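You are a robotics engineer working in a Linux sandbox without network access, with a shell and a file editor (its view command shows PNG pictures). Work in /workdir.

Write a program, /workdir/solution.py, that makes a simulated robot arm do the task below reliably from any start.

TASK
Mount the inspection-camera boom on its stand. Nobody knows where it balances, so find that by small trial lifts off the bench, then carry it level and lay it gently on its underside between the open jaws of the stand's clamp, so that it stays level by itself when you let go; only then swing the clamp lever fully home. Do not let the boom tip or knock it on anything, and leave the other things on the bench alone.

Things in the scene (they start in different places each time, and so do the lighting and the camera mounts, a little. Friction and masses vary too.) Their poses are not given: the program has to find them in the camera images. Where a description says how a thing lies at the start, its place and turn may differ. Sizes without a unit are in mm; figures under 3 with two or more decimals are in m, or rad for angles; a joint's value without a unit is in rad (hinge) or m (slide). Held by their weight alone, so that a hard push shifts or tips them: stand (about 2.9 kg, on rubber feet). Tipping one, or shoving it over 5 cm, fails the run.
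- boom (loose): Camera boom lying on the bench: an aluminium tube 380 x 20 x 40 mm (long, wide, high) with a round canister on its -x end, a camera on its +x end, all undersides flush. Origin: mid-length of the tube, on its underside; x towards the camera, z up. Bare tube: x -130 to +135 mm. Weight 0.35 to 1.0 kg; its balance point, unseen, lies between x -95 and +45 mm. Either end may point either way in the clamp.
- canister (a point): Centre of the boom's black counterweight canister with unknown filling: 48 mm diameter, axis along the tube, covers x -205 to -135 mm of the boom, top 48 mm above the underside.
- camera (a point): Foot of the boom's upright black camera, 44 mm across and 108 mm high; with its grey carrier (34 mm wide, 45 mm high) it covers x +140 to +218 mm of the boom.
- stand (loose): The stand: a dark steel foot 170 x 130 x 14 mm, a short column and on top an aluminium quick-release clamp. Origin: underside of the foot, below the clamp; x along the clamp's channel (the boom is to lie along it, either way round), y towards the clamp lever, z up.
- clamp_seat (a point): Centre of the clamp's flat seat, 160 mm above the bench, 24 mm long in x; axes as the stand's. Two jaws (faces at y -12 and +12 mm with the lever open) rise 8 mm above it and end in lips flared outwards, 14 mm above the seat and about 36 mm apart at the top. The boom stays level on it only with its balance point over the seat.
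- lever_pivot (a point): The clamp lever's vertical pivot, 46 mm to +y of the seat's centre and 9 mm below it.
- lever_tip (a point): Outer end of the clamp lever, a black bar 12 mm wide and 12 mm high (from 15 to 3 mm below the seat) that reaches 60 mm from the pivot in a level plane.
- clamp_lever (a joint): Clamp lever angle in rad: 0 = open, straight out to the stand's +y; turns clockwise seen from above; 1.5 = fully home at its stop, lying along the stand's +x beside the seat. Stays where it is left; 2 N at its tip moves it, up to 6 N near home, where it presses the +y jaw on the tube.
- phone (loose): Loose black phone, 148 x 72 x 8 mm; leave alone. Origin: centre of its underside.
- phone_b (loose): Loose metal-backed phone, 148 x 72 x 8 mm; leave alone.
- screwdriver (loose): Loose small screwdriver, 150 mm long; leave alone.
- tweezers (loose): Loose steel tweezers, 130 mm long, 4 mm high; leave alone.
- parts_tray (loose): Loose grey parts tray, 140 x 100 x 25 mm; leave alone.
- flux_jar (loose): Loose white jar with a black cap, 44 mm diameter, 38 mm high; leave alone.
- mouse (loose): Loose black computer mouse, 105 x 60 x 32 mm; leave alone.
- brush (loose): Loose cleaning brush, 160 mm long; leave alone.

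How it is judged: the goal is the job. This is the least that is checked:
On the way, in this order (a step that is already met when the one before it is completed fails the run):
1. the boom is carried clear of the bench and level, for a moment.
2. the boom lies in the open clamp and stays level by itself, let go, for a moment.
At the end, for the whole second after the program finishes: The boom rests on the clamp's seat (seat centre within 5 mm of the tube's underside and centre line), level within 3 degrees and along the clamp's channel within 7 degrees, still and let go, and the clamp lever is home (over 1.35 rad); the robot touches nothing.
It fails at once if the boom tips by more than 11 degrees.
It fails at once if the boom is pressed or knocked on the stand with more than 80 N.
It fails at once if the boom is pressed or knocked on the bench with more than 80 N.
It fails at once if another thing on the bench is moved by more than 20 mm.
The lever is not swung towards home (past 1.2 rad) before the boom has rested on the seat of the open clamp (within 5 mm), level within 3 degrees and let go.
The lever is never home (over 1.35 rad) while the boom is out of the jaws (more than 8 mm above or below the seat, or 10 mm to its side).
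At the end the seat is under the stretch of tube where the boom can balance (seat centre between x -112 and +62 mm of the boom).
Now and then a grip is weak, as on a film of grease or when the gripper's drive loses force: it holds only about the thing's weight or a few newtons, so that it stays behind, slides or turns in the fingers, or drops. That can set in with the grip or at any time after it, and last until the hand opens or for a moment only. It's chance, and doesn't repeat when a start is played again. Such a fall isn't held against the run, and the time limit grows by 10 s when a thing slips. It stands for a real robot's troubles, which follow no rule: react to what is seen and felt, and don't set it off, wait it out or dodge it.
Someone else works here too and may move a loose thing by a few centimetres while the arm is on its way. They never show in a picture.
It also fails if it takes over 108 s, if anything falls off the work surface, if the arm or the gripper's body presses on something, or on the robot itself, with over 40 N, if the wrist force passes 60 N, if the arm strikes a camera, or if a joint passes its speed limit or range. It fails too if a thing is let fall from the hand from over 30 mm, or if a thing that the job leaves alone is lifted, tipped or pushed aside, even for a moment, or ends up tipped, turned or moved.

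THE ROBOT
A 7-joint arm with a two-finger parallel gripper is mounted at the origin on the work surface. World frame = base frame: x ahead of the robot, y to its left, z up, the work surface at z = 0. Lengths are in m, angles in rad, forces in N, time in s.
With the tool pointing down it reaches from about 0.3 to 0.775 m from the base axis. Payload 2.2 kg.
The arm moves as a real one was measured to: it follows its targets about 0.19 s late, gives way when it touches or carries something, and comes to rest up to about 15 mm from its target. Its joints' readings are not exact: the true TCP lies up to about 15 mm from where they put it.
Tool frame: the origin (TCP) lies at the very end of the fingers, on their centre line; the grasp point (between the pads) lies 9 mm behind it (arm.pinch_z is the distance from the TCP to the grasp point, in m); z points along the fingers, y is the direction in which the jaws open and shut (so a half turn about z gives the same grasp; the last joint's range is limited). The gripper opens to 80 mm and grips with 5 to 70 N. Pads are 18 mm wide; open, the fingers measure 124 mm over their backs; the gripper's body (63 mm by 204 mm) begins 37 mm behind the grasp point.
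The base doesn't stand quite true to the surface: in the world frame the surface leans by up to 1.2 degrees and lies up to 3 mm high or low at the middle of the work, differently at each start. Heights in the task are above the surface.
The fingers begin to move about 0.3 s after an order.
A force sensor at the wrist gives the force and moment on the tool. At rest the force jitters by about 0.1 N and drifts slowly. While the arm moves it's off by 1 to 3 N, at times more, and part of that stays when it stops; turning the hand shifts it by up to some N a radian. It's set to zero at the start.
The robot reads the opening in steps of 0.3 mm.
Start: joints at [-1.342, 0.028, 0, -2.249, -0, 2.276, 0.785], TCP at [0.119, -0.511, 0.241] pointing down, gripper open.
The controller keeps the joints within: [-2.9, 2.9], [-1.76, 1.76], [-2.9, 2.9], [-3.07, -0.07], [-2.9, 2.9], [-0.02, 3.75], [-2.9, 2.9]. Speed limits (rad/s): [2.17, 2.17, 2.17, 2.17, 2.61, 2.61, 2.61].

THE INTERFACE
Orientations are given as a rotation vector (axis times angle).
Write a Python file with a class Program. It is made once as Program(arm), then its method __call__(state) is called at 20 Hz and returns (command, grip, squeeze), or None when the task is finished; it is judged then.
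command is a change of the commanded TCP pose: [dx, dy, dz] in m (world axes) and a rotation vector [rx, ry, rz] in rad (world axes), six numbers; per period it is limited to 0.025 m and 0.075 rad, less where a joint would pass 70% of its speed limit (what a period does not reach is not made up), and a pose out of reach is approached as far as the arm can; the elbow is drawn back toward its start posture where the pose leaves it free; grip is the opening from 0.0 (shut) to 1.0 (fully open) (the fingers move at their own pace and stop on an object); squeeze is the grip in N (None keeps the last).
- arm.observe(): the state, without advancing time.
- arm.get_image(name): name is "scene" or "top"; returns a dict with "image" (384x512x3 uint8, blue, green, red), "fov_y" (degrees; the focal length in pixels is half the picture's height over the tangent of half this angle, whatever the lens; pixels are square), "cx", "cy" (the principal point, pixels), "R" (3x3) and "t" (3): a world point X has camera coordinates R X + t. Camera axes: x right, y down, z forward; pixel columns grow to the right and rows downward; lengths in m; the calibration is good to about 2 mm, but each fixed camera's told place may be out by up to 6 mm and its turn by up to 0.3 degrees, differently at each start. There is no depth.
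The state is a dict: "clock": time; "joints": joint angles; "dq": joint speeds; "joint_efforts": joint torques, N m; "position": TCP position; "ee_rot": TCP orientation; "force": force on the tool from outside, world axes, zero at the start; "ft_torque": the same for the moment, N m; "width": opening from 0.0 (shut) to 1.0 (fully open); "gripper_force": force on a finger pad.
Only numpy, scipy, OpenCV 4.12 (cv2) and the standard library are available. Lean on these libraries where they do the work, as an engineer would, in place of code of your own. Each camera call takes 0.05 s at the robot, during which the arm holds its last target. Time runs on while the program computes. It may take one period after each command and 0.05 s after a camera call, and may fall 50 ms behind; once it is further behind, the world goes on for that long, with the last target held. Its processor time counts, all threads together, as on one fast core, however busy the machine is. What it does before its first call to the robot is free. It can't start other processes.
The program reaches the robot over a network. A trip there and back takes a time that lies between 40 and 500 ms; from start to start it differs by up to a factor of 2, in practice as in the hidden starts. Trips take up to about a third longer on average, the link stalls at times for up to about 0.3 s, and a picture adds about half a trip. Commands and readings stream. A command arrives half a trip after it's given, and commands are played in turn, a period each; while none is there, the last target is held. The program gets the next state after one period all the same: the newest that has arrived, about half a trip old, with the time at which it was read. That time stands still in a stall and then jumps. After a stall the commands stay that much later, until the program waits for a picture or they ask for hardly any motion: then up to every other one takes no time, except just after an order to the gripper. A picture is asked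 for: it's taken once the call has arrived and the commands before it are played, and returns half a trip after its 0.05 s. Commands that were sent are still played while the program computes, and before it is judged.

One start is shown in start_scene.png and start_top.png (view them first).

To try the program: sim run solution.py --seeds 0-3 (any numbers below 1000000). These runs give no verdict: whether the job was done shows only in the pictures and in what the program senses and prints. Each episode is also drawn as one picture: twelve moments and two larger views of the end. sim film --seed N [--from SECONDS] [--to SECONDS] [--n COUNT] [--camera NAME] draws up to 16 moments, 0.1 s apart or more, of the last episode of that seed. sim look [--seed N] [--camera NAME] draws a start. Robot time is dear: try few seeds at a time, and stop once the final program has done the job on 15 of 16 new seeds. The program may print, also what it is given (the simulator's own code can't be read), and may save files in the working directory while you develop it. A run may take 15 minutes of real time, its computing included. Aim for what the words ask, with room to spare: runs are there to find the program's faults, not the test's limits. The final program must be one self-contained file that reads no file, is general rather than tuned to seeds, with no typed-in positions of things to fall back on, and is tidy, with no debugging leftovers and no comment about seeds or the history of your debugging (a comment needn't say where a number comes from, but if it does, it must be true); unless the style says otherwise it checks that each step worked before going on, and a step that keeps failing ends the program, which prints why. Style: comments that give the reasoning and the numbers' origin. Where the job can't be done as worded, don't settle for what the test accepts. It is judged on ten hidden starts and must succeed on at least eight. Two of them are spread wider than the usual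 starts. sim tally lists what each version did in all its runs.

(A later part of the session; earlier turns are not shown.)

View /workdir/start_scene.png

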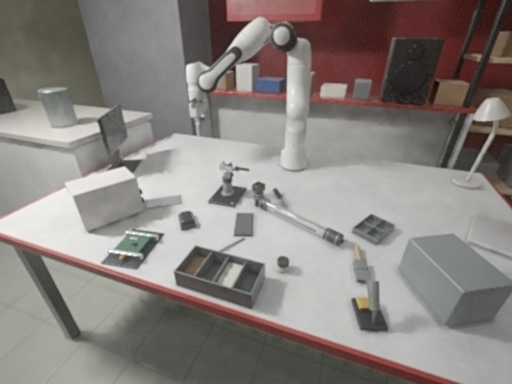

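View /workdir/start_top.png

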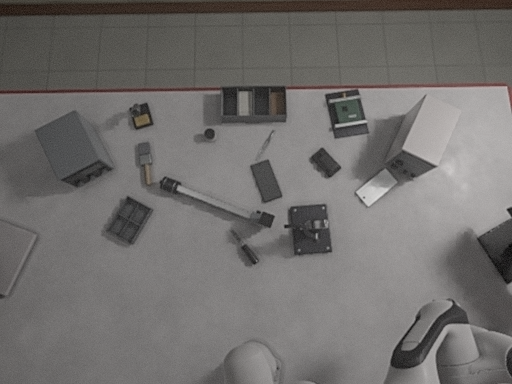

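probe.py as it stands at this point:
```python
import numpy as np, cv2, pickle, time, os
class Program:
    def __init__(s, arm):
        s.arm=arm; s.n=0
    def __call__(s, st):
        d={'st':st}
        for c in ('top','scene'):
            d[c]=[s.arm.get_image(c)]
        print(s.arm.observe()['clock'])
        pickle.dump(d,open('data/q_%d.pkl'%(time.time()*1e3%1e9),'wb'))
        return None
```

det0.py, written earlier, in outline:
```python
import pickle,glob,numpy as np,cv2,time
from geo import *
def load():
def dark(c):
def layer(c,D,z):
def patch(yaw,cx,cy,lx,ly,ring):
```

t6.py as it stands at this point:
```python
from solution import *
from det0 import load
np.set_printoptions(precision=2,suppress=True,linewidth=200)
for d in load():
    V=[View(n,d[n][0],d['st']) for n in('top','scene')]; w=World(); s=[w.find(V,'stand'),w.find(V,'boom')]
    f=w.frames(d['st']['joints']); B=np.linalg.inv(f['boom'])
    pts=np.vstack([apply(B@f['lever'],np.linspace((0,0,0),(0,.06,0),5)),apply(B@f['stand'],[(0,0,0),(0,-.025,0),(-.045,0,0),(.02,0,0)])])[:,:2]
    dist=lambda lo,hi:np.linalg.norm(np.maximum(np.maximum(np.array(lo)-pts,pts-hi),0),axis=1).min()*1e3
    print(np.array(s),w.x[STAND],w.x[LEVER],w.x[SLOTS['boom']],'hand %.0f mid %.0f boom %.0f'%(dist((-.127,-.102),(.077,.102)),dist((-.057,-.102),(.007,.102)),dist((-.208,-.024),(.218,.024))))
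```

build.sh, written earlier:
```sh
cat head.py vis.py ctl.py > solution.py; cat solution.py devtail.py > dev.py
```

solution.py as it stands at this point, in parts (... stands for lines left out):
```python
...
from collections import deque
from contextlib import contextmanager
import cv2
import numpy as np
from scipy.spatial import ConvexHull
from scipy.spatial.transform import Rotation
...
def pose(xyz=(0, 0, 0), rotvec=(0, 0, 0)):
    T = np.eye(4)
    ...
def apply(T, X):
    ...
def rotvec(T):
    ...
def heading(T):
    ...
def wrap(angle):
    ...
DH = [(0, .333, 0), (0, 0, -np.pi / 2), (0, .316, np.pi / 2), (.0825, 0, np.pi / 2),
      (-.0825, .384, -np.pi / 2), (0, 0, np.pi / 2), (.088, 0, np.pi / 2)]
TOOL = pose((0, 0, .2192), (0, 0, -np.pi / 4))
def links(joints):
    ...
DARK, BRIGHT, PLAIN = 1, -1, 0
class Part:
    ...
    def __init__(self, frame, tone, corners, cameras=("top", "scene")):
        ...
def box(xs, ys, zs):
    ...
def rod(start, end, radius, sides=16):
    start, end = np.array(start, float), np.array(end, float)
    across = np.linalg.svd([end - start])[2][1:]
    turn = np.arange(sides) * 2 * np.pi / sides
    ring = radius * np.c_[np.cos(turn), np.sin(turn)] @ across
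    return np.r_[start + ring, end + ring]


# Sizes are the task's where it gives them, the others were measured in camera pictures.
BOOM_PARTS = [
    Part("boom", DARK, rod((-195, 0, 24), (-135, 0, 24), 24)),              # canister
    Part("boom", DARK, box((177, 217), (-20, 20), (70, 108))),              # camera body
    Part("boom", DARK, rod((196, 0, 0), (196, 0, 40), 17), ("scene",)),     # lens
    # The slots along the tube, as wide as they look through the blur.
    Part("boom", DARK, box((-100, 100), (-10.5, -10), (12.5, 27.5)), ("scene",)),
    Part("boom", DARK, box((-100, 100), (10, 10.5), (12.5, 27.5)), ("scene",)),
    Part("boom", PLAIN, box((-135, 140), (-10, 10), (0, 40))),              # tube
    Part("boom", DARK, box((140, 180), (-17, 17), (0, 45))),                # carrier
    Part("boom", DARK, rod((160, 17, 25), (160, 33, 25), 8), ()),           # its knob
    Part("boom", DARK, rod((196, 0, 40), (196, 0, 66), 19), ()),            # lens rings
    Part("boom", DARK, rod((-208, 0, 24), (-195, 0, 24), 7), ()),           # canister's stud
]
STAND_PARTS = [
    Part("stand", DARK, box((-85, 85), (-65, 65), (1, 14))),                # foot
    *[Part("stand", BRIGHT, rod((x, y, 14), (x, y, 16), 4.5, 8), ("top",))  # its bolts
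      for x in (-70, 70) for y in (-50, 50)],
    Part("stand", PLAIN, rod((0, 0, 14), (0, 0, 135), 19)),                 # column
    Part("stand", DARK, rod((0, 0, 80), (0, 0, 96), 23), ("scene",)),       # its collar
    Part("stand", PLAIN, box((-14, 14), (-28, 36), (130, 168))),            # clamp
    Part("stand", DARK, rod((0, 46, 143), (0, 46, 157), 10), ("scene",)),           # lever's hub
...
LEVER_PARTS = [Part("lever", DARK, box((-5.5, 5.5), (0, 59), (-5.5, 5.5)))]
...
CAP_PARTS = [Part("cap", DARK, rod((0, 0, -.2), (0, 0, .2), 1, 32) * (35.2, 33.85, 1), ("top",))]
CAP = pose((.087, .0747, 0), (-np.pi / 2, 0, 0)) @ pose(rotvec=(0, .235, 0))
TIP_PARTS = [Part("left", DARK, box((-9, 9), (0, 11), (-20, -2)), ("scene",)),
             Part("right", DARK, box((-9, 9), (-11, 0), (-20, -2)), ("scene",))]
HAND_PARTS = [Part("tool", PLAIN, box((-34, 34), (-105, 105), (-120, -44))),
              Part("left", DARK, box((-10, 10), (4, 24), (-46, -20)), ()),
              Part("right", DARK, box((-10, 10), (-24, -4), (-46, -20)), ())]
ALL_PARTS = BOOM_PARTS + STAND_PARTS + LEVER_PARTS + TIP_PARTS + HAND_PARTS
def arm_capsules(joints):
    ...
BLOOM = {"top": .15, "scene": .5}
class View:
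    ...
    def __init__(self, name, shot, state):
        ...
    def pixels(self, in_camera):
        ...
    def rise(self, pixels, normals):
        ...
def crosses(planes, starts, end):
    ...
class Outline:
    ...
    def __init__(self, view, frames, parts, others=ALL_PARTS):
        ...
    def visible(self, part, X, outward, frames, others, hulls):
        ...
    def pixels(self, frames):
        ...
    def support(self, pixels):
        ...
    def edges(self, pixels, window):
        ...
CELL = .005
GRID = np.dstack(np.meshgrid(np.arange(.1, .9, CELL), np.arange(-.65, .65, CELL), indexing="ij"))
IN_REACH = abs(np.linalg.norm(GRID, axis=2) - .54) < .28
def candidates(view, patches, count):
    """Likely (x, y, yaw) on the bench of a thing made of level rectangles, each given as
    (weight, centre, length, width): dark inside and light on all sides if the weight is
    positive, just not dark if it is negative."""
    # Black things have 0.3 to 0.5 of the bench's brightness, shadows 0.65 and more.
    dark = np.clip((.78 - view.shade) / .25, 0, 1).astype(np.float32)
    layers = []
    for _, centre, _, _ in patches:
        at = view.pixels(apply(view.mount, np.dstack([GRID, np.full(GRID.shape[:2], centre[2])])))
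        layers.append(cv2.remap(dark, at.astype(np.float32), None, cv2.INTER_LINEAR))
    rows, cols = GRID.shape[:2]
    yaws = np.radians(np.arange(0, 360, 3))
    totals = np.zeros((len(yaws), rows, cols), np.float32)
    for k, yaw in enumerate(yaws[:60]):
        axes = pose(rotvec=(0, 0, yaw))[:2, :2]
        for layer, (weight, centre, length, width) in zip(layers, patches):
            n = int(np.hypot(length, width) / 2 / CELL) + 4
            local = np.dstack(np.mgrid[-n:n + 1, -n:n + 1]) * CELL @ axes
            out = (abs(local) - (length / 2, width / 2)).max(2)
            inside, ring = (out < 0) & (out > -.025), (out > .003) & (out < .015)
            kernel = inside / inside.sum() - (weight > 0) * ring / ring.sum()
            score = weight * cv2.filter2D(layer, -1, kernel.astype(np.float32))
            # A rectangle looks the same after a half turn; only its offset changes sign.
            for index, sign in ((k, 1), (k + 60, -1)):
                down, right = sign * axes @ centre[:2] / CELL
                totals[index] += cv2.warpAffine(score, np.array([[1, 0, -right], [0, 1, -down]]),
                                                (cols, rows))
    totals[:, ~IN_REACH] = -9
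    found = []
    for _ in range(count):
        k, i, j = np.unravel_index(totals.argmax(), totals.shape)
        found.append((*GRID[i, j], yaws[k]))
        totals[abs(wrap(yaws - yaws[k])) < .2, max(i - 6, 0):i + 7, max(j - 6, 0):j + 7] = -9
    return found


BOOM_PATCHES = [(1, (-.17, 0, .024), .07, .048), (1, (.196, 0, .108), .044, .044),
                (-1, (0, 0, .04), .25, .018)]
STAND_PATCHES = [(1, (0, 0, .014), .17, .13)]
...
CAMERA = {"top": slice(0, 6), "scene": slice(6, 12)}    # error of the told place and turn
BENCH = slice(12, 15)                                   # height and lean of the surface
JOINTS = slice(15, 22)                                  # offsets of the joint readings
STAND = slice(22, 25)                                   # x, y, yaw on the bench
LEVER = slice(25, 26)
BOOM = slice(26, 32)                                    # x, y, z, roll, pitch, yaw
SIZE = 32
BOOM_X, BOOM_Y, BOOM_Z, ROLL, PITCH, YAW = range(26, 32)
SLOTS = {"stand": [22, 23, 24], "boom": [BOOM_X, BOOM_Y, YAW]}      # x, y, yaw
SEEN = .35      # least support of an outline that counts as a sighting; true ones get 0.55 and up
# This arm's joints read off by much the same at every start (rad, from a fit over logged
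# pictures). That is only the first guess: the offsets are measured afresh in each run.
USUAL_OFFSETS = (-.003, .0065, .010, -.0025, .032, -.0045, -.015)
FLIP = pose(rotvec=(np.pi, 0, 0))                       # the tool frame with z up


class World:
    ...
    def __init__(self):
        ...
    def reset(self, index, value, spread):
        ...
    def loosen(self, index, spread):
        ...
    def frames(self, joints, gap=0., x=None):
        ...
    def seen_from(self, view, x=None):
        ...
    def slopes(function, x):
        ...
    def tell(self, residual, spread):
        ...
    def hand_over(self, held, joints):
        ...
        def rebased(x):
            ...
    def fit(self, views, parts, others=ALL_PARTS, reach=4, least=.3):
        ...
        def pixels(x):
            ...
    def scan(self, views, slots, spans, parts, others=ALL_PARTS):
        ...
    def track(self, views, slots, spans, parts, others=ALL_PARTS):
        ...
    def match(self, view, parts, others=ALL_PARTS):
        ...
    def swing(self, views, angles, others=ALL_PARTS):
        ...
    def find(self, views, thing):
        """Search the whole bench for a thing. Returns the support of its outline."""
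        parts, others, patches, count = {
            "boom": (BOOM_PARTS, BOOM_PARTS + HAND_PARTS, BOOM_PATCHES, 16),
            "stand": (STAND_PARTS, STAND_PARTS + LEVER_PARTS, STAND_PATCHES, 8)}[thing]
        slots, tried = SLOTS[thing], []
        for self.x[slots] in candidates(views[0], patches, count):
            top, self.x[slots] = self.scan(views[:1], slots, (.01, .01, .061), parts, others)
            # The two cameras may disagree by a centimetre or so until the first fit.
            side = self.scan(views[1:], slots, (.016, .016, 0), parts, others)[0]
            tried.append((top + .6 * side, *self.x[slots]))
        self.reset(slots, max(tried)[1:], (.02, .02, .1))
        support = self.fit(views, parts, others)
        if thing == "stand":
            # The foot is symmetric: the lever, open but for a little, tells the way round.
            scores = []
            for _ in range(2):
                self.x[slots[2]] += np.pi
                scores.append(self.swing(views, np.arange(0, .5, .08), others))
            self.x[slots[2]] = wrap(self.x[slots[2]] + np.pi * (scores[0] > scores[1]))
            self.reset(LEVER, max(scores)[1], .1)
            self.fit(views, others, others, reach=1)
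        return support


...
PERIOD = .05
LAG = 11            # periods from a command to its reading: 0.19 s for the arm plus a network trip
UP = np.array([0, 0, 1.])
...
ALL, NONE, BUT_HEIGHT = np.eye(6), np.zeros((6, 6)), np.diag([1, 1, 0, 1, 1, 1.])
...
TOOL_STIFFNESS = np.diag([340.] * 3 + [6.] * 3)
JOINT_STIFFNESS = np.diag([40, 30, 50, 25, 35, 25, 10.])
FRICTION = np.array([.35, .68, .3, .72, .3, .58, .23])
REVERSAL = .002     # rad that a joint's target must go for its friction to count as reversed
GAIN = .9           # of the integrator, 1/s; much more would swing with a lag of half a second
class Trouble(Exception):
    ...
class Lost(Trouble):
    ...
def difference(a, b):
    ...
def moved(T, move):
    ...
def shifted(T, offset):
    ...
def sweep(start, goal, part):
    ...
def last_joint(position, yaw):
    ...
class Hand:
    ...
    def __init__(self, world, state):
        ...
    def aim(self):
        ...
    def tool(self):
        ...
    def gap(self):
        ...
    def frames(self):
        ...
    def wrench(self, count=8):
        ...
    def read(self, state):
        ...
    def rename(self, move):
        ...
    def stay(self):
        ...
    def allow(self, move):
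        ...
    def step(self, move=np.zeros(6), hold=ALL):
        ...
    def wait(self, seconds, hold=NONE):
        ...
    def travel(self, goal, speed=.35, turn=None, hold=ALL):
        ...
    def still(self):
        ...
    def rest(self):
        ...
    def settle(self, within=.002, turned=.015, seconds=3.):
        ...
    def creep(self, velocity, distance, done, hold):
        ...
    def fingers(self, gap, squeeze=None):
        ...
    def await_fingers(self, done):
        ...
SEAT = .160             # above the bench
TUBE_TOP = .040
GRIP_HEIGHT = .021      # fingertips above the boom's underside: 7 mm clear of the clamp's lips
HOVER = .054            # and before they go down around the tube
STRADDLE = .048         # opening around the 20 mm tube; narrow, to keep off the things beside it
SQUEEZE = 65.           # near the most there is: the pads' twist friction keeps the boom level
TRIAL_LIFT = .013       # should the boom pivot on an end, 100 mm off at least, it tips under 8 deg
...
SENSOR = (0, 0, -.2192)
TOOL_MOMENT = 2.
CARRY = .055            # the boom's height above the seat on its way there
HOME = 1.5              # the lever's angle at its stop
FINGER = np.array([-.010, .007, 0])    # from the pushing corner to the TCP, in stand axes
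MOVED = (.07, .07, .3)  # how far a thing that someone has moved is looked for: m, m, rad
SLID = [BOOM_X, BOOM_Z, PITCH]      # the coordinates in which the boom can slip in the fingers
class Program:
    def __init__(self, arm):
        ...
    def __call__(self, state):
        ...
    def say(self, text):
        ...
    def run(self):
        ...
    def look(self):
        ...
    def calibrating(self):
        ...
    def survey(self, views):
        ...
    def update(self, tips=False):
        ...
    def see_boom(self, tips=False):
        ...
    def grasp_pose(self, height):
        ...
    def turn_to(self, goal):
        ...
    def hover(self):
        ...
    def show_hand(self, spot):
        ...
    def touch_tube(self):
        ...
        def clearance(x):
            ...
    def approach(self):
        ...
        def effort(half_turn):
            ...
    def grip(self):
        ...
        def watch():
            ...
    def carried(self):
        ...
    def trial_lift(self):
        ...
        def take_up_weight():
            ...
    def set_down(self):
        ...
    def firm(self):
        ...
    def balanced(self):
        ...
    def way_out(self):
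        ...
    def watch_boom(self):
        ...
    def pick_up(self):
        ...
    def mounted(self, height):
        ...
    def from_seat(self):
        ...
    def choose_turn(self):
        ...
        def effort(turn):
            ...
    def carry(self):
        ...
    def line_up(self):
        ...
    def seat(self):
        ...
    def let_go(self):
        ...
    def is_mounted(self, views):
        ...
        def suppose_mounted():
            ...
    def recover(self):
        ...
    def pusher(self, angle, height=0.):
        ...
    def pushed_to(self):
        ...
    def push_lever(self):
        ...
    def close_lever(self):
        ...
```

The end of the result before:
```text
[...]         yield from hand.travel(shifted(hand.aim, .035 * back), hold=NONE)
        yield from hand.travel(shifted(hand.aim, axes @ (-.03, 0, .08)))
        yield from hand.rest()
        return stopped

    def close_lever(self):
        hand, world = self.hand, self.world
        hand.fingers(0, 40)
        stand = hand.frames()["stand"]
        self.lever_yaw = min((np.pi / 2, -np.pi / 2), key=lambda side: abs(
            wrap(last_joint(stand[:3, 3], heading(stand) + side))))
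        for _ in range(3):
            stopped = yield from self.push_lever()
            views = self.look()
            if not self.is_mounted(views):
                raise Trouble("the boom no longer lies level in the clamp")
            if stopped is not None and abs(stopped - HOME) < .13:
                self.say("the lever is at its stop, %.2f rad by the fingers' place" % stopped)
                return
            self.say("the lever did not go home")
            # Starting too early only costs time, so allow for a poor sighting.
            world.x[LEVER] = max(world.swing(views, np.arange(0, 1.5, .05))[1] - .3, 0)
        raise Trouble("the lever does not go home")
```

```bash
cd /workdir; export OMP_NUM_THREADS=1 OPENBLAS_NUM_THREADS=1; sim run probe.py --seeds 208; ls -t data | head -2; sim look --seed 208 --camera top; sim look --seed 208 --camera scene; grep -n "def turn_to" ctl.py
```

```bash
cd /workdir; sed -n 305,450p ctl.py
```

```text
seed 208: ran (2.41 s)
  peaks (forces smoothed over 0.04 s; joint_speed as a share of its limit): {'wrist_N': 0.07, 'joint_speed': 0.0}
  printed:
    0.95
1 run
q_215366435.pkl
e1_213023404.pkl
picture: /workdir/pics/look_6.png
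picture: /workdir/pics/look_7.png
326:    def turn_to(self, goal):
```

```text
            world.fit(views, CAP_PARTS, [], reach=8, least=.6)
            stand = world.track(views, SLOTS["stand"], MOVED, STAND_PARTS + LEVER_PARTS)
            if world.held:
                world.loosen(SLID, (.0005, .001, .02))
                boom = world.track(views, SLID, (.01, .022, .2), BOOM_PARTS)
            else:
                boom = world.track(views, SLOTS["boom"], MOVED, BOOM_PARTS)
            if tips:
                world.fit(views, TIP_PARTS, reach=3, least=.6)
        return boom > SEEN, stand > SEEN

    def see_boom(self, tips=False):
        if not self.update(tips)[0]:
            raise Lost("the pictures do not show the boom where it should be")

    # ---- picking up

    def grasp_pose(self, height):
        return self.hand.frames()["boom"] \
            @ pose((self.balance, 0, height), self.half_turn * UP) @ FLIP

    def turn_to(self, goal):
        """The change of heading to a goal that keeps the last joint within its range."""
        now, then = (last_joint(T[:3, 3], 0) - wrap(last_joint(T[:3, 3], heading(T)))
                     for T in (self.hand.aim, goal))
        return then - now

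    def hover(self):
        """Stop just above the tube, until a fresh picture agrees: someone may have moved it."""
        hand = self.hand
        for _ in range(3):
            yield from hand.travel(self.grasp_pose(HOVER))
            yield from hand.settle(.003, .03)
            self.see_boom()
            if np.linalg.norm(difference(self.grasp_pose(HOVER), hand.tool)[:2]) < .006:
                return
        raise Trouble("the hand does not get above the tube")

    def show_hand(self, spot):
        """Stop above the boom with the jaws side-on to the scene camera, so that it sees both
        fingertips. At this height the hand's body clears the stand whichever way it is turned."""
        hand = self.hand
        sight = self.eye - spot
        facing = np.arctan2(sight[1], sight[0])
        facing += np.clip(wrap(heading(self.grasp_pose(0)) - facing), -.3, .3)
        above = pose(spot + SEAT * UP, facing * UP) @ FLIP
        hand.fingers(.03, 20)
        yield from hand.travel(shifted(above, .07 * UP), .5)
        yield from hand.travel(above)
        yield from hand.rest()
        self.see_boom(tips=True)

    def touch_tube(self):
        """Height is what the cameras tell worst: feel for the tube's top with shut fingers."""
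        hand, world = self.hand, self.world
        free = hand.wrench()[2]
        touched = yield from hand.creep(-.013 * UP, HOVER - TUBE_TOP + .016,
                                        lambda: hand.wrench(2)[2] > free + 2, BUT_HEIGHT)
        joints = hand.state["joints"]

        def clearance(x):
            frames = world.frames(joints, x=x)
            return (np.linalg.inv(frames["boom"]) @ frames["tool"])[2, 3] - TUBE_TOP

        if not touched or abs(clearance(world.x)) > .009:
            raise Lost("the tube's top is not under the fingers")
        with self.calibrating():
            world.tell(clearance, .0008)

    def approach(self):
        """Bring the open fingers just above the tube, with the hand's place measured."""
        hand = self.hand
        frames = hand.frames()
        spot = apply(frames["boom"], (self.balance, 0, 0))
        channel = wrap(2 * heading(frames["stand"])) / 2

        def effort(half_turn):
            yaw = wrap(heading(frames["boom"]) + half_turn)
            return abs(yaw - channel) + 10 * max(abs(last_joint(spot, yaw)) - 2.5, 0)

        self.half_turn = min((0, np.pi), key=effort)
        if not self.measured:
            yield from self.show_hand(spot)
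            hand.fingers(0)
        goal = self.grasp_pose(SEAT if not self.measured else SEAT + .07)
        yield from hand.travel(goal, .5, self.turn_to(goal))
        yield from self.hover()
        if not self.measured:
            yield from self.touch_tube()
            self.measured = True
            hand.fingers(STRADDLE)
            yield from self.hover()
        yield from hand.await_fingers(lambda: hand.gap > STRADDLE - .003)

    def grip(self):
        """Close on the tube at the supposed balance point."""
        hand = self.hand
        free = hand.wrench()

        def watch():
            if np.linalg.norm((hand.wrench(2) - free)[:3]) > 5:
                raise Lost("the fingers met something on the way to the tube")

        hand.watch = watch
        yield from hand.travel(self.grasp_pose(GRIP_HEIGHT), .1)
        yield from hand.settle()
        hand.watch = None
        hand.fingers(0, SQUEEZE)
        # The fingers take 0.3 s to start: time to read the empty hand's wrench.
        yield from hand.wait(.45)
        self.empty, self.empty_joints = hand.wrench(), hand.state["joints"]
        yield from hand.await_fingers(lambda: hand.gap < .023)
        yield from hand.wait(.2)
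        if hand.gap < .017:
            raise Lost("the fingers closed on nothing")
        self.world.hand_over(True, hand.state["joints"])
        hand.stay()
        self.picked_at = hand.aim

    def carried(self):
        return self.empty[2] - self.hand.wrench(3)[2]

    def trial_lift(self):
        """Lift a little. Returns the weight felt, the boom x at which it acts, and the heights of
        the boom's two ends above the bench."""
        hand = self.hand

        def take_up_weight():
            self.watch_boom()
            hand.load = np.clip(self.carried(), 0, 11)

        hand.watch = take_up_weight
        yield from hand.travel(shifted(hand.aim, TRIAL_LIFT * UP), .05, hold=NONE)
        yield from hand.wait(.7)
        yield from hand.settle(.003, .01, 2)
        hand.watch = None
        yield from hand.wait(.3)
        load = hand.wrench()
        self.see_boom()
        load, frames = .75 * load + .25 * hand.wrench(2) - self.empty, hand.frames()
        # Gravity is square to the bench; it is the robot's base that leans.
        up, axis, weight = frames["bench"][:3, 2], frames["tool"][:3, 2], -load[2]
        leaned = axis - self.world.frames(self.empty_joints)["tool"][:3, 2]
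        moment = load[3:] - TOOL_MOMENT * np.cross(up, leaned)
        # The weight's line of action, followed down to the tube.
        plumb = apply(frames["tool"], SENSOR) + np.cross(moment, up) / max(weight, 1) \
```

View /workdir/pics/look_6.png

View /workdir/pics/look_7.png

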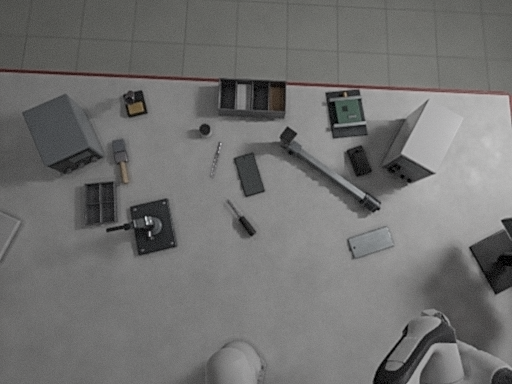

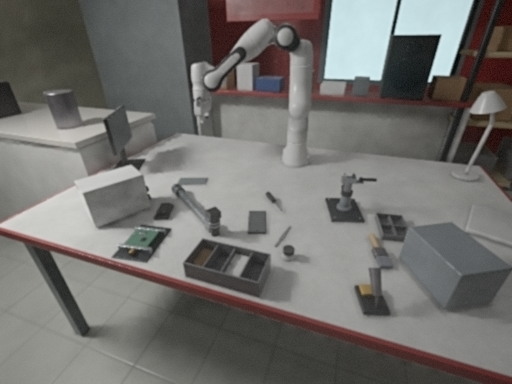

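```bash
cd /workdir; export OMP_NUM_THREADS=1 OPENBLAS_NUM_THREADS=1; cat > t8.py <<'E'
from solution import *
import pickle
np.set_printoptions(precision=3,suppress=True,linewidth=200)
d=pickle.load(open('data/q_215366435.pkl','rb'))
V=[View(n,d[n][0],d['st']) for n in('top','scene')]; w=World(); w.find(V,'stand')
slots=SLOTS['boom']
for c in candidates(V[0],BOOM_PATCHES,40):
    w.x[slots]=c
    top,w.x[slots]=w.scan(V[:1],slots,(.01,.01,.061),BOOM_PARTS,BOOM_PARTS+HAND_PARTS)
    side=w.scan(V[1:],slots,(.016,.016,0),BOOM_PARTS,BOOM_PARTS+HAND_PARTS)[0]
    print(np.array(c),round(top,2),round(side,2))
dark=np.clip((.78-V[0].shade)/.25,0,1)
im=np.hstack([d['top'][0]['image'][100:230,260:410],cv2.cvtColor((dark*255).astype('uint8'),cv2.COLOR_GRAY2BGR)[100:230,260:410]])
cv2.imwrite('z.png',cv2.resize(im,None,fx=5,fy=5,interpolation=cv2.INTER_NEAREST))
E
python3 t8.py
```

View /workdir/z.png

```text
[0.525 0.13  1.833] 0.51 0.13
[0.66  0.315 0.262] 0.39 0.1
[0.605 0.07  3.56 ] 0.48 0.16
[ 0.54  -0.2    4.555] 0.3 0.06
[0.715 0.31  1.937] 0.46 0.08
[0.555 0.195 5.969] 0.34 0.24
[0.57  0.05  0.471] 0.35 0.2
[ 0.625 -0.195  5.027] 0.37 0.08
[0.655 0.36  0.052] 0.42 0.12
[0.575 0.145 2.094] 0.48 0.18
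[ 0.6   -0.09   2.775] 0.49 0.09
[ 0.505 -0.19   1.99 ] 0.32 0.08
[ 0.465 -0.19   4.922] 0.28 0.07
[0.52  0.15  4.922] 0.54 0.13
[0.635 0.23  2.618] 0.4 0.14
[ 0.605 -0.165  4.346] 0.24 0.13
[ 0.54  -0.24   1.466] 0.34 0.07
[0.53  0.105 2.461] 0.23 0.09
[0.66  0.28  2.251] 0.36 0.11
[0.455 0.175 4.555] 0.41 0.14
[0.51  0.13  5.498] 0.3 0.14
[0.475 0.105 2.147] 0.32 0.08
[ 0.63  -0.31   0.995] 0.81 0.58
[0.645 0.305 5.236] 0.34 0.1
[0.6   0.185 2.932] 0.27 0.08
[ 0.315 -0.13   3.927] 0.3 0.16
[0.555 0.11  0.785] 0.32 0.07
[ 0.71  -0.015  4.346] 0.32 0.14
[0.565 0.16  5.184] 0.41 0.15
[0.59  0.26  5.603] 0.33 0.11
[ 0.67  -0.175  4.765] 0.3 0.1
[ 0.695 -0.055  1.309] 0.4 0.18
[ 0.66  -0.18   5.236] 0.28 0.13
[ 0.395 -0.21   1.414] 0.3 0.08
[ 0.64  -0.235  1.937] 0.3 0.12
[ 0.29  -0.095  3.665] 0.27 0.18
[ 0.56  -0.075  5.917] 0.46 0.22
[0.62  0.03  0.157] 0.31 0.12
[0.335 0.16  5.184] 0.22 0.05
[0.45  0.135 1.466] 0.41 0.11
```

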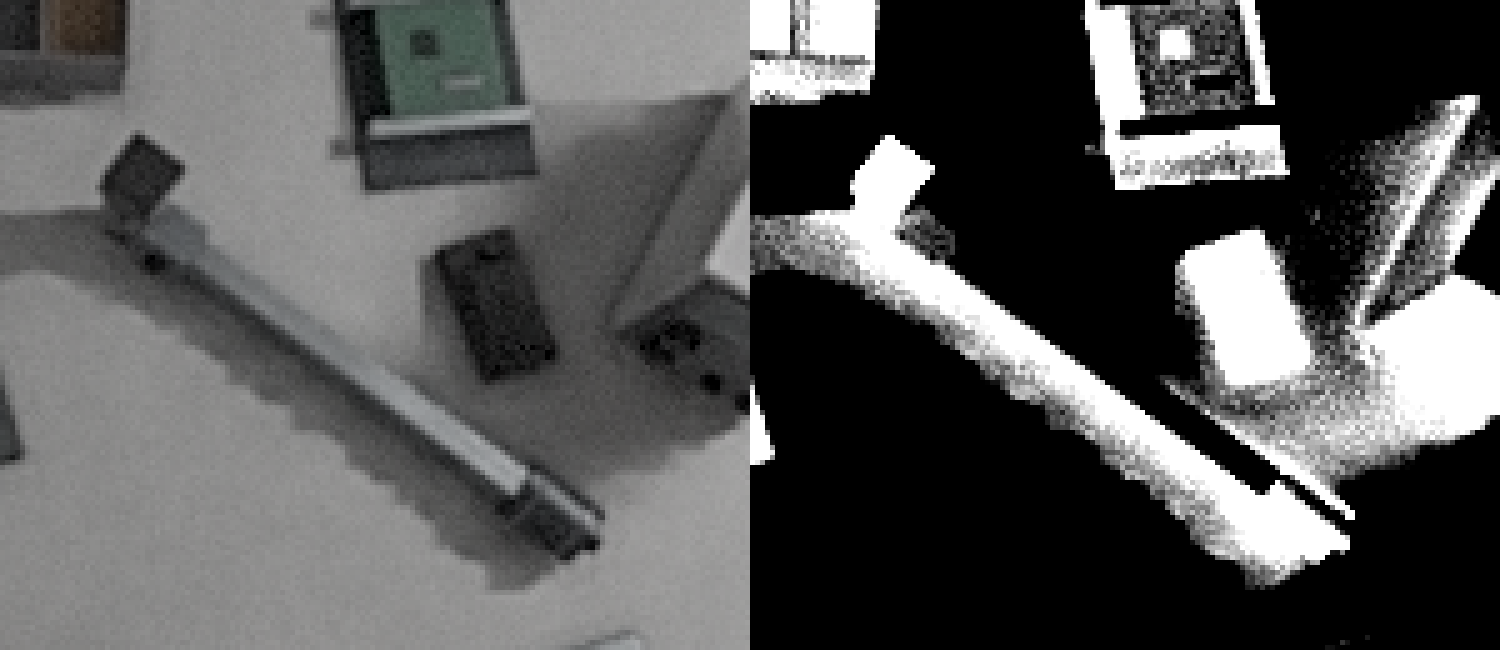

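```bash
cd /workdir; export OMP_NUM_THREADS=1 OPENBLAS_NUM_THREADS=1; sim run probe.py --seeds 400-429 | tail -3; ls data | wc -l
cat > t9.py <<'E'
from solution import *
from det0 import load
import pickle,time
np.set_printoptions(precision=3,suppress=True,linewidth=200)
truth=[]
for d in load():
    V=[View(n,d[n][0],d['st']) for n in('top','scene')]; w=World(); s=w.find(V,'stand'); xs=w.x[STAND].copy()
    slots=SLOTS['boom']; r=[]
    t=time.process_time(); C=candidates(V[0],BOOM_PATCHES,48); t1=time.process_time()
    for c in C:
        w.x[slots]=c
        top,w.x[slots]=w.scan(V[:1],slots,(.01,.01,.061),BOOM_PARTS,BOOM_PARTS+HAND_PARTS)
        side=w.scan(V[1:],slots,(.016,.016,0),BOOM_PARTS,BOOM_PARTS+HAND_PARTS)[0]
        r.append((top+.6*side,*w.x[slots]))
    t2=time.process_time()
    r=np.array(r); i=r[:,0].argmax(); far=np.linalg.norm(r[:,1:3]-r[i,1:3],axis=1)>.04
    w.reset(slots,r[i,1:],(.02,.02,.1)); b=w.fit(V,BOOM_PARTS,BOOM_PARTS+HAND_PARTS)
    truth.append((xs,r[i,1:]))
    print(len(truth)-1,'stand %.2f'%s,xs,'boom rank',i,r[i],'2nd %.2f fit %.2f  t %.2f %.2f'%(r[far,0].max(),b,t1-t,t2-t1))
pickle.dump(truth,open('truth.pkl','wb'))
E
python3 t9.py
```

```text
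  printed:
    0.6667
30 run
52
0 stand 0.94 [0.471 0.323 0.136] boom rank 0 [ 1.139  0.432 -0.152  1.591] 2nd 0.69 fit 0.70  t 0.53 0.56
1 stand 0.93 [ 0.58   0.203 -0.26 ] boom rank 0 [ 1.232  0.466 -0.115  0.524] 2nd 0.82 fit 0.76  t 0.46 0.49
2 stand 0.95 [ 0.496 -0.251 -0.2  ] boom rank 0 [1.2   0.483 0.113 1.152] 2nd 0.67 fit 0.73  t 0.42 0.50
3 stand 0.85 [ 0.416 -0.129 -0.051] boom rank 0 [1.164 0.449 0.172 5.164] 2nd 0.56 fit 0.67  t 0.43 0.51
4 stand 0.96 [ 0.418  0.176 -0.259] boom rank 1 [ 1.176  0.548 -0.285  1.538] 2nd 0.85 fit 0.73  t 0.42 0.52
5 stand 0.91 [ 0.447 -0.214  0.187] boom rank 0 [1.146 0.47  0.085 1.728] 2nd 0.80 fit 0.72  t 0.45 0.54
6 stand 0.91 [ 0.567 -0.296 -0.279] boom rank 0 [1.299 0.543 0.21  4.366] 2nd 0.62 fit 0.76  t 0.44 0.54
7 stand 0.94 [ 0.529 -0.268  0.248] boom rank 0 [1.195 0.54  0.137 4.116] 2nd 0.67 fit 0.75  t 0.47 0.55
8 stand 0.91 [ 0.512 -0.324  0.288] boom rank 0 [1.208 0.437 0.173 1.917] 2nd 0.74 fit 0.71  t 0.45 0.54
9 stand 0.94 [ 0.588  0.145 -0.075] boom rank 0 [ 1.23   0.488 -0.198  0.576] 2nd 0.63 fit 0.77  t 0.45 0.55
10 stand 0.96 [ 0.613 -0.285  0.247] boom rank 0 [1.297 0.46  0.288 1.414] 2nd 0.67 fit 0.78  t 0.44 0.56
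11 stand 0.97 [ 0.589  0.187 -0.218] boom rank 1 [ 1.211  0.392 -0.171  0.608] 2nd 0.76 fit 0.73  t 0.54 0.59
12 stand 0.93 [ 0.428 -0.082 -0.236] boom rank 0 [1.12  0.523 0.31  4.849] 2nd 0.74 fit 0.72  t 0.58 0.59
13 stand 0.91 [ 0.462 -0.124 -0.297] boom rank 0 [1.07  0.472 0.125 5.433] 2nd 0.61 fit 0.62  t 0.55 0.59
14 stand 0.96 [ 0.522  0.249 -0.268] boom rank 0 [ 1.235  0.518 -0.216  4.431] 2nd 0.72 fit 0.74  t 0.48 0.55
15 stand 0.97 [ 0.604  0.215 -0.091] boom rank 0 [ 1.158  0.518 -0.095  1.636] 2nd 0.65 fit 0.69  t 0.46 0.53
16 stand 0.92 [ 0.523 -0.283  0.288] boom rank 0 [1.234 0.555 0.198 0.942] 2nd 0.70 fit 0.72  t 0.44 0.53
17 stand 0.94 [ 0.46  -0.283 -0.099] boom rank 0 [1.249 0.513 0.228 2.042] 2nd 0.67 fit 0.74  t 0.46 0.52
18 stand 0.96 [0.385 0.302 0.071] boom rank 0 [ 1.243  0.526 -0.169  4.849] 2nd 0.75 fit 0.77  t 0.43 0.51
19 stand 0.92 [ 0.434 -0.217  0.026] boom rank 0 [1.241 0.617 0.237 1.865] 2nd 0.59 fit 0.73  t 0.43 0.52
20 stand 0.95 [0.433 0.301 0.266] boom rank 22 [ 1.163  0.633 -0.304  0.975] 2nd 0.62 fit 0.68  t 0.45 0.52
21 stand 0.92 [ 0.576 -0.229  0.213] boom rank 0 [1.177 0.488 0.234 2.127] 2nd 0.61 fit 0.68  t 0.44 0.52
22 stand 0.93 [ 0.528 -0.322 -0.083] boom rank 1 [1.012 0.597 0.08  2.421] 2nd 0.78 fit 0.65  t 0.43 0.53
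23 stand 0.91 [ 0.393 -0.334  0.305] boom rank 0 [1.211 0.583 0.117 4.837] 2nd 0.59 fit 0.72  t 0.48 0.52
24 stand 0.93 [ 0.511 -0.178  0.225] boom rank 0 [1.06  0.453 0.248 6.021] 2nd 0.69 fit 0.63  t 0.47 0.56
25 stand 0.96 [ 0.404  0.218 -0.017] boom rank 1 [ 1.152  0.446 -0.182  1.309] 2nd 0.65 fit 0.70  t 0.46 0.54
26 stand 0.96 [0.46  0.176 0.239] boom rank 0 [ 1.236  0.595 -0.21   1.257] 2nd 0.65 fit 0.74  t 0.46 0.54
27 stand 0.80 [ 0.628 -0.192  0.03 ] boom rank 0 [1.165 0.498 0.138 4.503] 2nd 0.77 fit 0.71  t 0.46 0.55
28 stand 0.96 [0.418 0.186 0.201] boom rank 0 [ 1.284  0.592 -0.26   4.378] 2nd 0.67 fit 0.75  t 0.45 0.52
29 stand 0.98 [0.425 0.293 0.196] boom rank 1 [ 1.26   0.519 -0.285  0.628] 2nd 0.78 fit 0.77  t 0.44 0.52
30 stand 0.93 [ 0.464 -0.188  0.278] boom rank 0 [1.217 0.535 0.221 1.748] 2nd 0.72 fit 0.77  t 0.46 0.53
31 stand 0.96 [0.56  0.208 0.293] boom rank 0 [ 1.306  0.61  -0.234  4.451] 2nd 0.66 fit 0.75  t 0.46 0.53
32 stand 0.94 [ 0.57   0.212 -0.048] boom rank 4 [ 1.101  0.458 -0.258  1.434] 2nd 0.63 fit 0.67  t 0.45 0.52
33 stand 0.94 [0.532 0.169 0.054] boom rank 0 [ 1.123  0.595 -0.136  3.927] 2nd 0.66 fit 0.65  t 0.45 0.52
34 stand 0.96 [0.594 0.254 0.121] boom rank 0 [ 1.23   0.421 -0.171  4.712] 2nd 0.66 fit 0.70  t 0.44 0.52
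35 stand 0.92 [ 0.524 -0.227 -0.127] boom rank 0 [1.204 0.447 0.22  1.551] 2nd 0.75 fit 0.74  t 0.43 0.52
36 stand 0.96 [0.572 0.26  0.238] boom rank 0 [ 1.182  0.47  -0.247  1.8  ] 2nd 0.58 fit 0.72  t 0.44 0.51
37 stand 0.96 [ 0.448  0.272 -0.113] boom rank 0 [ 1.219  0.548 -0.156  4.608] 2nd 0.80 fit 0.76  t 0.45 0.52
38 stand 0.97 [ 0.491 -0.089  0.261] boom rank 0 [1.2   0.505 0.185 5.74 ] 2nd 0.71 fit 0.69  t 0.43 0.50
39 stand 0.96 [0.534 0.129 0.168] boom rank 0 [ 1.199  0.596 -0.113  4.189] 2nd 0.65 fit 0.71  t 0.43 0.50
40 stand 0.92 [ 0.557 -0.288 -0.088] boom rank 0 [1.236 0.535 0.148 1.551] 2nd 0.72 fit 0.73  t 0.42 0.50
41 stand 0.96 [ 0.5    0.2   -0.246] boom rank 4 [ 1.205  0.581 -0.18   1.172] 2nd 0.68 fit 0.72  t 0.45 0.54
42 stand 0.95 [ 0.566 -0.242  0.252] boom rank 0 [1.306 0.407 0.135 1.917] 2nd 0.74 fit 0.78  t 0.48 0.53
43 stand 0.92 [ 0.543 -0.278  0.206] boom rank 0 [1.113 0.603 0.313 5.099] 2nd 0.70 fit 0.66  t 0.50 0.54
44 stand 0.93 [0.445 0.223 0.259] boom rank 0 [ 1.103  0.522 -0.201  4.104] 2nd 0.67 fit 0.65  t 0.48 0.53
45 stand 0.95 [ 0.564  0.232 -0.26 ] boom rank 0 [ 1.202  0.427 -0.193  4.378] 2nd 0.81 fit 0.75  t 0.49 0.54
46 stand 0.91 [ 0.451 -0.138  0.115] boom rank 0 [1.241 0.602 0.282 5.268] 2nd 0.67 fit 0.72  t 0.52 0.55
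47 stand 0.93 [ 0.429  0.146 -0.253] boom rank 0 [ 1.066  0.5   -0.297  3.593] 2nd 0.73 fit 0.64  t 0.48 0.52
48 stand 0.97 [0.545 0.142 0.184] boom rank 0 [ 1.099  0.467 -0.246  4.156] 2nd 0.81 fit 0.69  t 0.50 0.54
49 stand 0.97 [ 0.419  0.119 -0.233] boom rank 0 [ 1.093  0.458 -0.258  1.551] 2nd 0.72 fit 0.66  t 0.52 0.56
50 stand 0.92 [ 0.554 -0.24  -0.293] boom rank 0 [1.103 0.495 0.107 1.361] 2nd 0.79 fit 0.68  t 0.50 0.56
```

```bash
cd /workdir; export OMP_NUM_THREADS=1 OPENBLAS_NUM_THREADS=1; cat > t10.py <<'E'
import solution, inspect, pickle, sys
from solution import *
from det0 import load
src=inspect.getsource(candidates); truth=pickle.load(open('truth.pkl','rb'))
D=load(); Vs=[View('top',d['top'][0],d['st']) for d in D]
a,b=map(float,sys.argv[1:3])
g=dict(solution.__dict__); exec(src.replace('(.78 - view.shade) / .25','(%g - view.shade) / %g'%(a,b)),g)
R=[];S=[]
for V,(xs,xb) in zip(Vs,truth):
    C=np.array(g['candidates'](V,BOOM_PATCHES,60)); ok=(np.linalg.norm(C[:,:2]-xb[:2],axis=1)<.018)&(abs(wrap(C[:,2]-xb[2]))<.08)
    R.append(int(ok.argmax()) if ok.any() else 99)
    C=np.array(g['candidates'](V,STAND_PATCHES,20)); ok=(np.linalg.norm(C[:,:2]-xs[:2],axis=1)<.02)&(abs(wrap(2*(C[:,2]-xs[2])))<.2)
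    S.append(int(ok.argmax()) if ok.any() else 99)
print(a,b,'boom',{i:r for i,r in enumerate(R) if r>1},'stand',{i:r for i,r in enumerate(S) if r>1})
E
for p in ".78 .25" ".6 .2" ".7 .3" ".85 .55" ".65 .25" ".55 .15"; do python3 t10.py $p & done; wait
```

```text
0.85 0.55 boom {15: 2, 20: 4} stand {}
0.6 0.2 boom {18: 7, 45: 2, 48: 2} stand {23: 8}
0.55 0.15 boom {18: 99, 33: 2, 45: 2, 47: 6, 48: 2} stand {23: 99}
0.65 0.25 boom {18: 2} stand {}
0.7 0.3 boom {20: 2} stand {}
0.78 0.25 boom {20: 22, 32: 4, 41: 4} stand {}
```

```bash
cd /workdir; export OMP_NUM_THREADS=1 OPENBLAS_NUM_THREADS=1; python3 - <<'E'
s=open('vis.py').read()
s=s.replace("""    # Black things have 0.3 to 0.5 of the bench's brightness, shadows 0.65 and more.
    dark = np.clip((.78 - view.shade) / .25, 0, 1)""","""    # Black things have 0.3 to 0.5 of the bench's brightness, but the deepest shadows come close
    # to that, so darkness is graded and several candidates are passed on for a closer look.
    dark = np.clip((.7 - view.shade) / .3, 0, 1)""")
s=s.replace("BOOM_PATCHES, 16)","BOOM_PATCHES, 32)")
s=s.replace("true ones get 0.55 and up","true ones get 0.5 and up")
s=s.replace("""("scene",)),           # lever's hub""","""("scene",)),   # lever's hub""")
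open('vis.py','w').write(s)
E
sh build.sh; python3 t6.py | cut -c1-80 | awk '{print}' | sort | head -6; python3 t6.py | awk '{gsub(/[\[\]]/,""); print $2}' | sort | head -3; md5sum solution.py; awk 'length>100' solution.py; cat ends.py
```

```bash
cd /workdir; sim run solution.py --seeds 300-303
```

```text
[0.8  0.71] [ 0.63 -0.19  0.03] [-0.06] [0.5  0.14 4.49] hand 133 mid 196 boom 1
[0.85 0.67] [ 0.41 -0.13 -0.05] [0.05] [0.45 0.17 5.16] hand 88 mid 157 boom 82
[0.91 0.62] [ 0.46 -0.12 -0.3 ] [0.22] [0.47 0.12 5.42] hand 60 mid 130 boom 48
[0.91 0.71] [ 0.51 -0.32  0.29] [0.17] [0.44 0.17 1.91] hand 263 mid 333 boom 19
[0.91 0.72] [ 0.39 -0.33  0.3 ] [0.05] [0.58 0.12 4.83] hand 289 mid 350 boom 25
[0.91 0.72] [ 0.45 -0.14  0.12] [0.16] [0.6  0.28 5.28] hand 224 mid 265 boom 27
0.62
0.63
0.64
ead13078e2bac2017d83fffd85a3ccd2  solution.py
import cv2,sys,glob,numpy as np
r=[cv2.imread(sorted(glob.glob('pics/film_*_%s.png'%s),key=lambda f:int(f.split('_')[1]))[-1]) for s in sys.argv[1:]]
r=[cv2.resize(np.hstack([i[760:1060,90:510],i[790:1090,700:1120]]),None,fx=1.1,fy=1.1) for i in r]
cv2.imwrite('z3.png',np.vstack([np.hstack(r[i:i+2]) for i in range(0,len(r),2)]))
```

```text
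seed 300: ran (68.34 s, 2.38 s of it while the program computed)
  peaks (forces smoothed over 0.04 s; joint_speed as a share of its limit): {'wrist_N': 8.14, 'joint_speed': 0.55}; upsets: ['boom was moved 15 mm at 5.9 s']
  printed:
      0.9 s  stand at [ 0.451  0.3   -0.292], match 0.94
      0.9 s  boom at [ 0.569 -0.111  4.138], match 0.70
     25.1 s  6.0 N, balance at -34 mm, held at -35
     33.6 s  6.1 N, balance at -33 mm, held at -35
     51.4 s  boom seen at [ 1.5  1.5 -0.9] mm from the seat, 0.3 deg off level, match 0.73
     66.8 s  boom seen at [ 1.5 -2.1  0.4] mm from the seat, -0.0 deg off level, match 0.77
     66.8 s  the lever is at its stop, 1.48 rad by the fingers' place
     66.8 s  done
seed 301: ran (71.88 s, 2.2 s of it while the program computed)
  peaks (forces smoothed over 0.04 s; joint_speed as a share of its limit): {'wrist_N': 8.63, 'joint_speed': 0.46}; upsets: ['boom was moved 23 mm at 5.2 s']
  printed:
      0.9 s  stand at [ 0.544 -0.194 -0.268], match 0.93
      0.9 s  boom at [0.444 0.302 1.811], match 0.75
     26.0 s  5.7 N, balance at -16 mm, held at -35
     35.1 s  5.9 N, balance at -16 mm, held at -15
     54.2 s  boom seen at [-1.2 -0.6  0.4] mm from the seat, -0.5 deg off level, match 0.74
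     70.3 s  boom seen at [ 0.7 -2.3  1.2] mm from the seat, -0.4 deg off level, match 0.73
     70.3 s  the lever is at its stop, 1.52 rad by the fingers' place
     70.3 s  done
seed 302: ran (77.84 s, 3.08 s of it while the program computed)
  peaks (forces smoothed over 0.04 s; joint_speed as a share of its limit): {'wrist_N': 8.17, 'joint_speed': 0.38}; upsets: ['boom was moved 35 mm at 4.9 s']
  printed:
      0.9 s  stand at [ 0.442 -0.275  0.13 ], match 0.95
      0.9 s  boom at [0.513 0.158 1.014], match 0.71
     25.6 s  5.6 N, balance at 29 mm, held at -35
     35.2 s  the grip is weak
     44.2 s  5.8 N, balance at 29 mm, held at 27
     61.4 s  boom seen at [ 1.5 -0.8  0.7] mm from the seat, -0.3 deg off level, match 0.71
     76.3 s  boom seen at [ 1.9 -2.2  0.3] mm from the seat, -0.5 deg off level, match 0.69
     76.3 s  the lever is at its stop, 1.48 rad by the fingers' place
     76.3 s  done
seed 303: ran (73.71 s, 3.04 s of it while the program computed)
  peaks (forces smoothed over 0.04 s; joint_speed as a share of its limit): {'wrist_N': 7.96, 'joint_speed': 0.38}
  printed:
      0.8 s  stand at [ 0.582 -0.152  0.202], match 0.95
      0.8 s  boom at [0.542 0.161 4.294], match 0.71
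     24.6 s  the grip is weak
     32.8 s  5.7 N, balance at -35 mm, held at -31
     40.8 s  5.6 N, balance at -37 mm, held at -35
     56.8 s  boom seen at [-0.4 -0.2  1.1] mm from the seat, -0.8 deg off level, match 0.75
     72.2 s  boom seen at [ 0.8 -2.   1. ] mm from the seat, 0.2 deg off level, match 0.79
     72.2 s  the lever is at its stop, 1.49 rad by the fingers' place
     72.2 s  done
seed 300 drawn, picture: /workdir/pics/film_90_300.png
seed 301 drawn, picture: /workdir/pics/film_90_301.png
seed 302 drawn, picture: /workdir/pics/film_90_302.png
seed 303 drawn, picture: /workdir/pics/film_90_303.png
4 run
```

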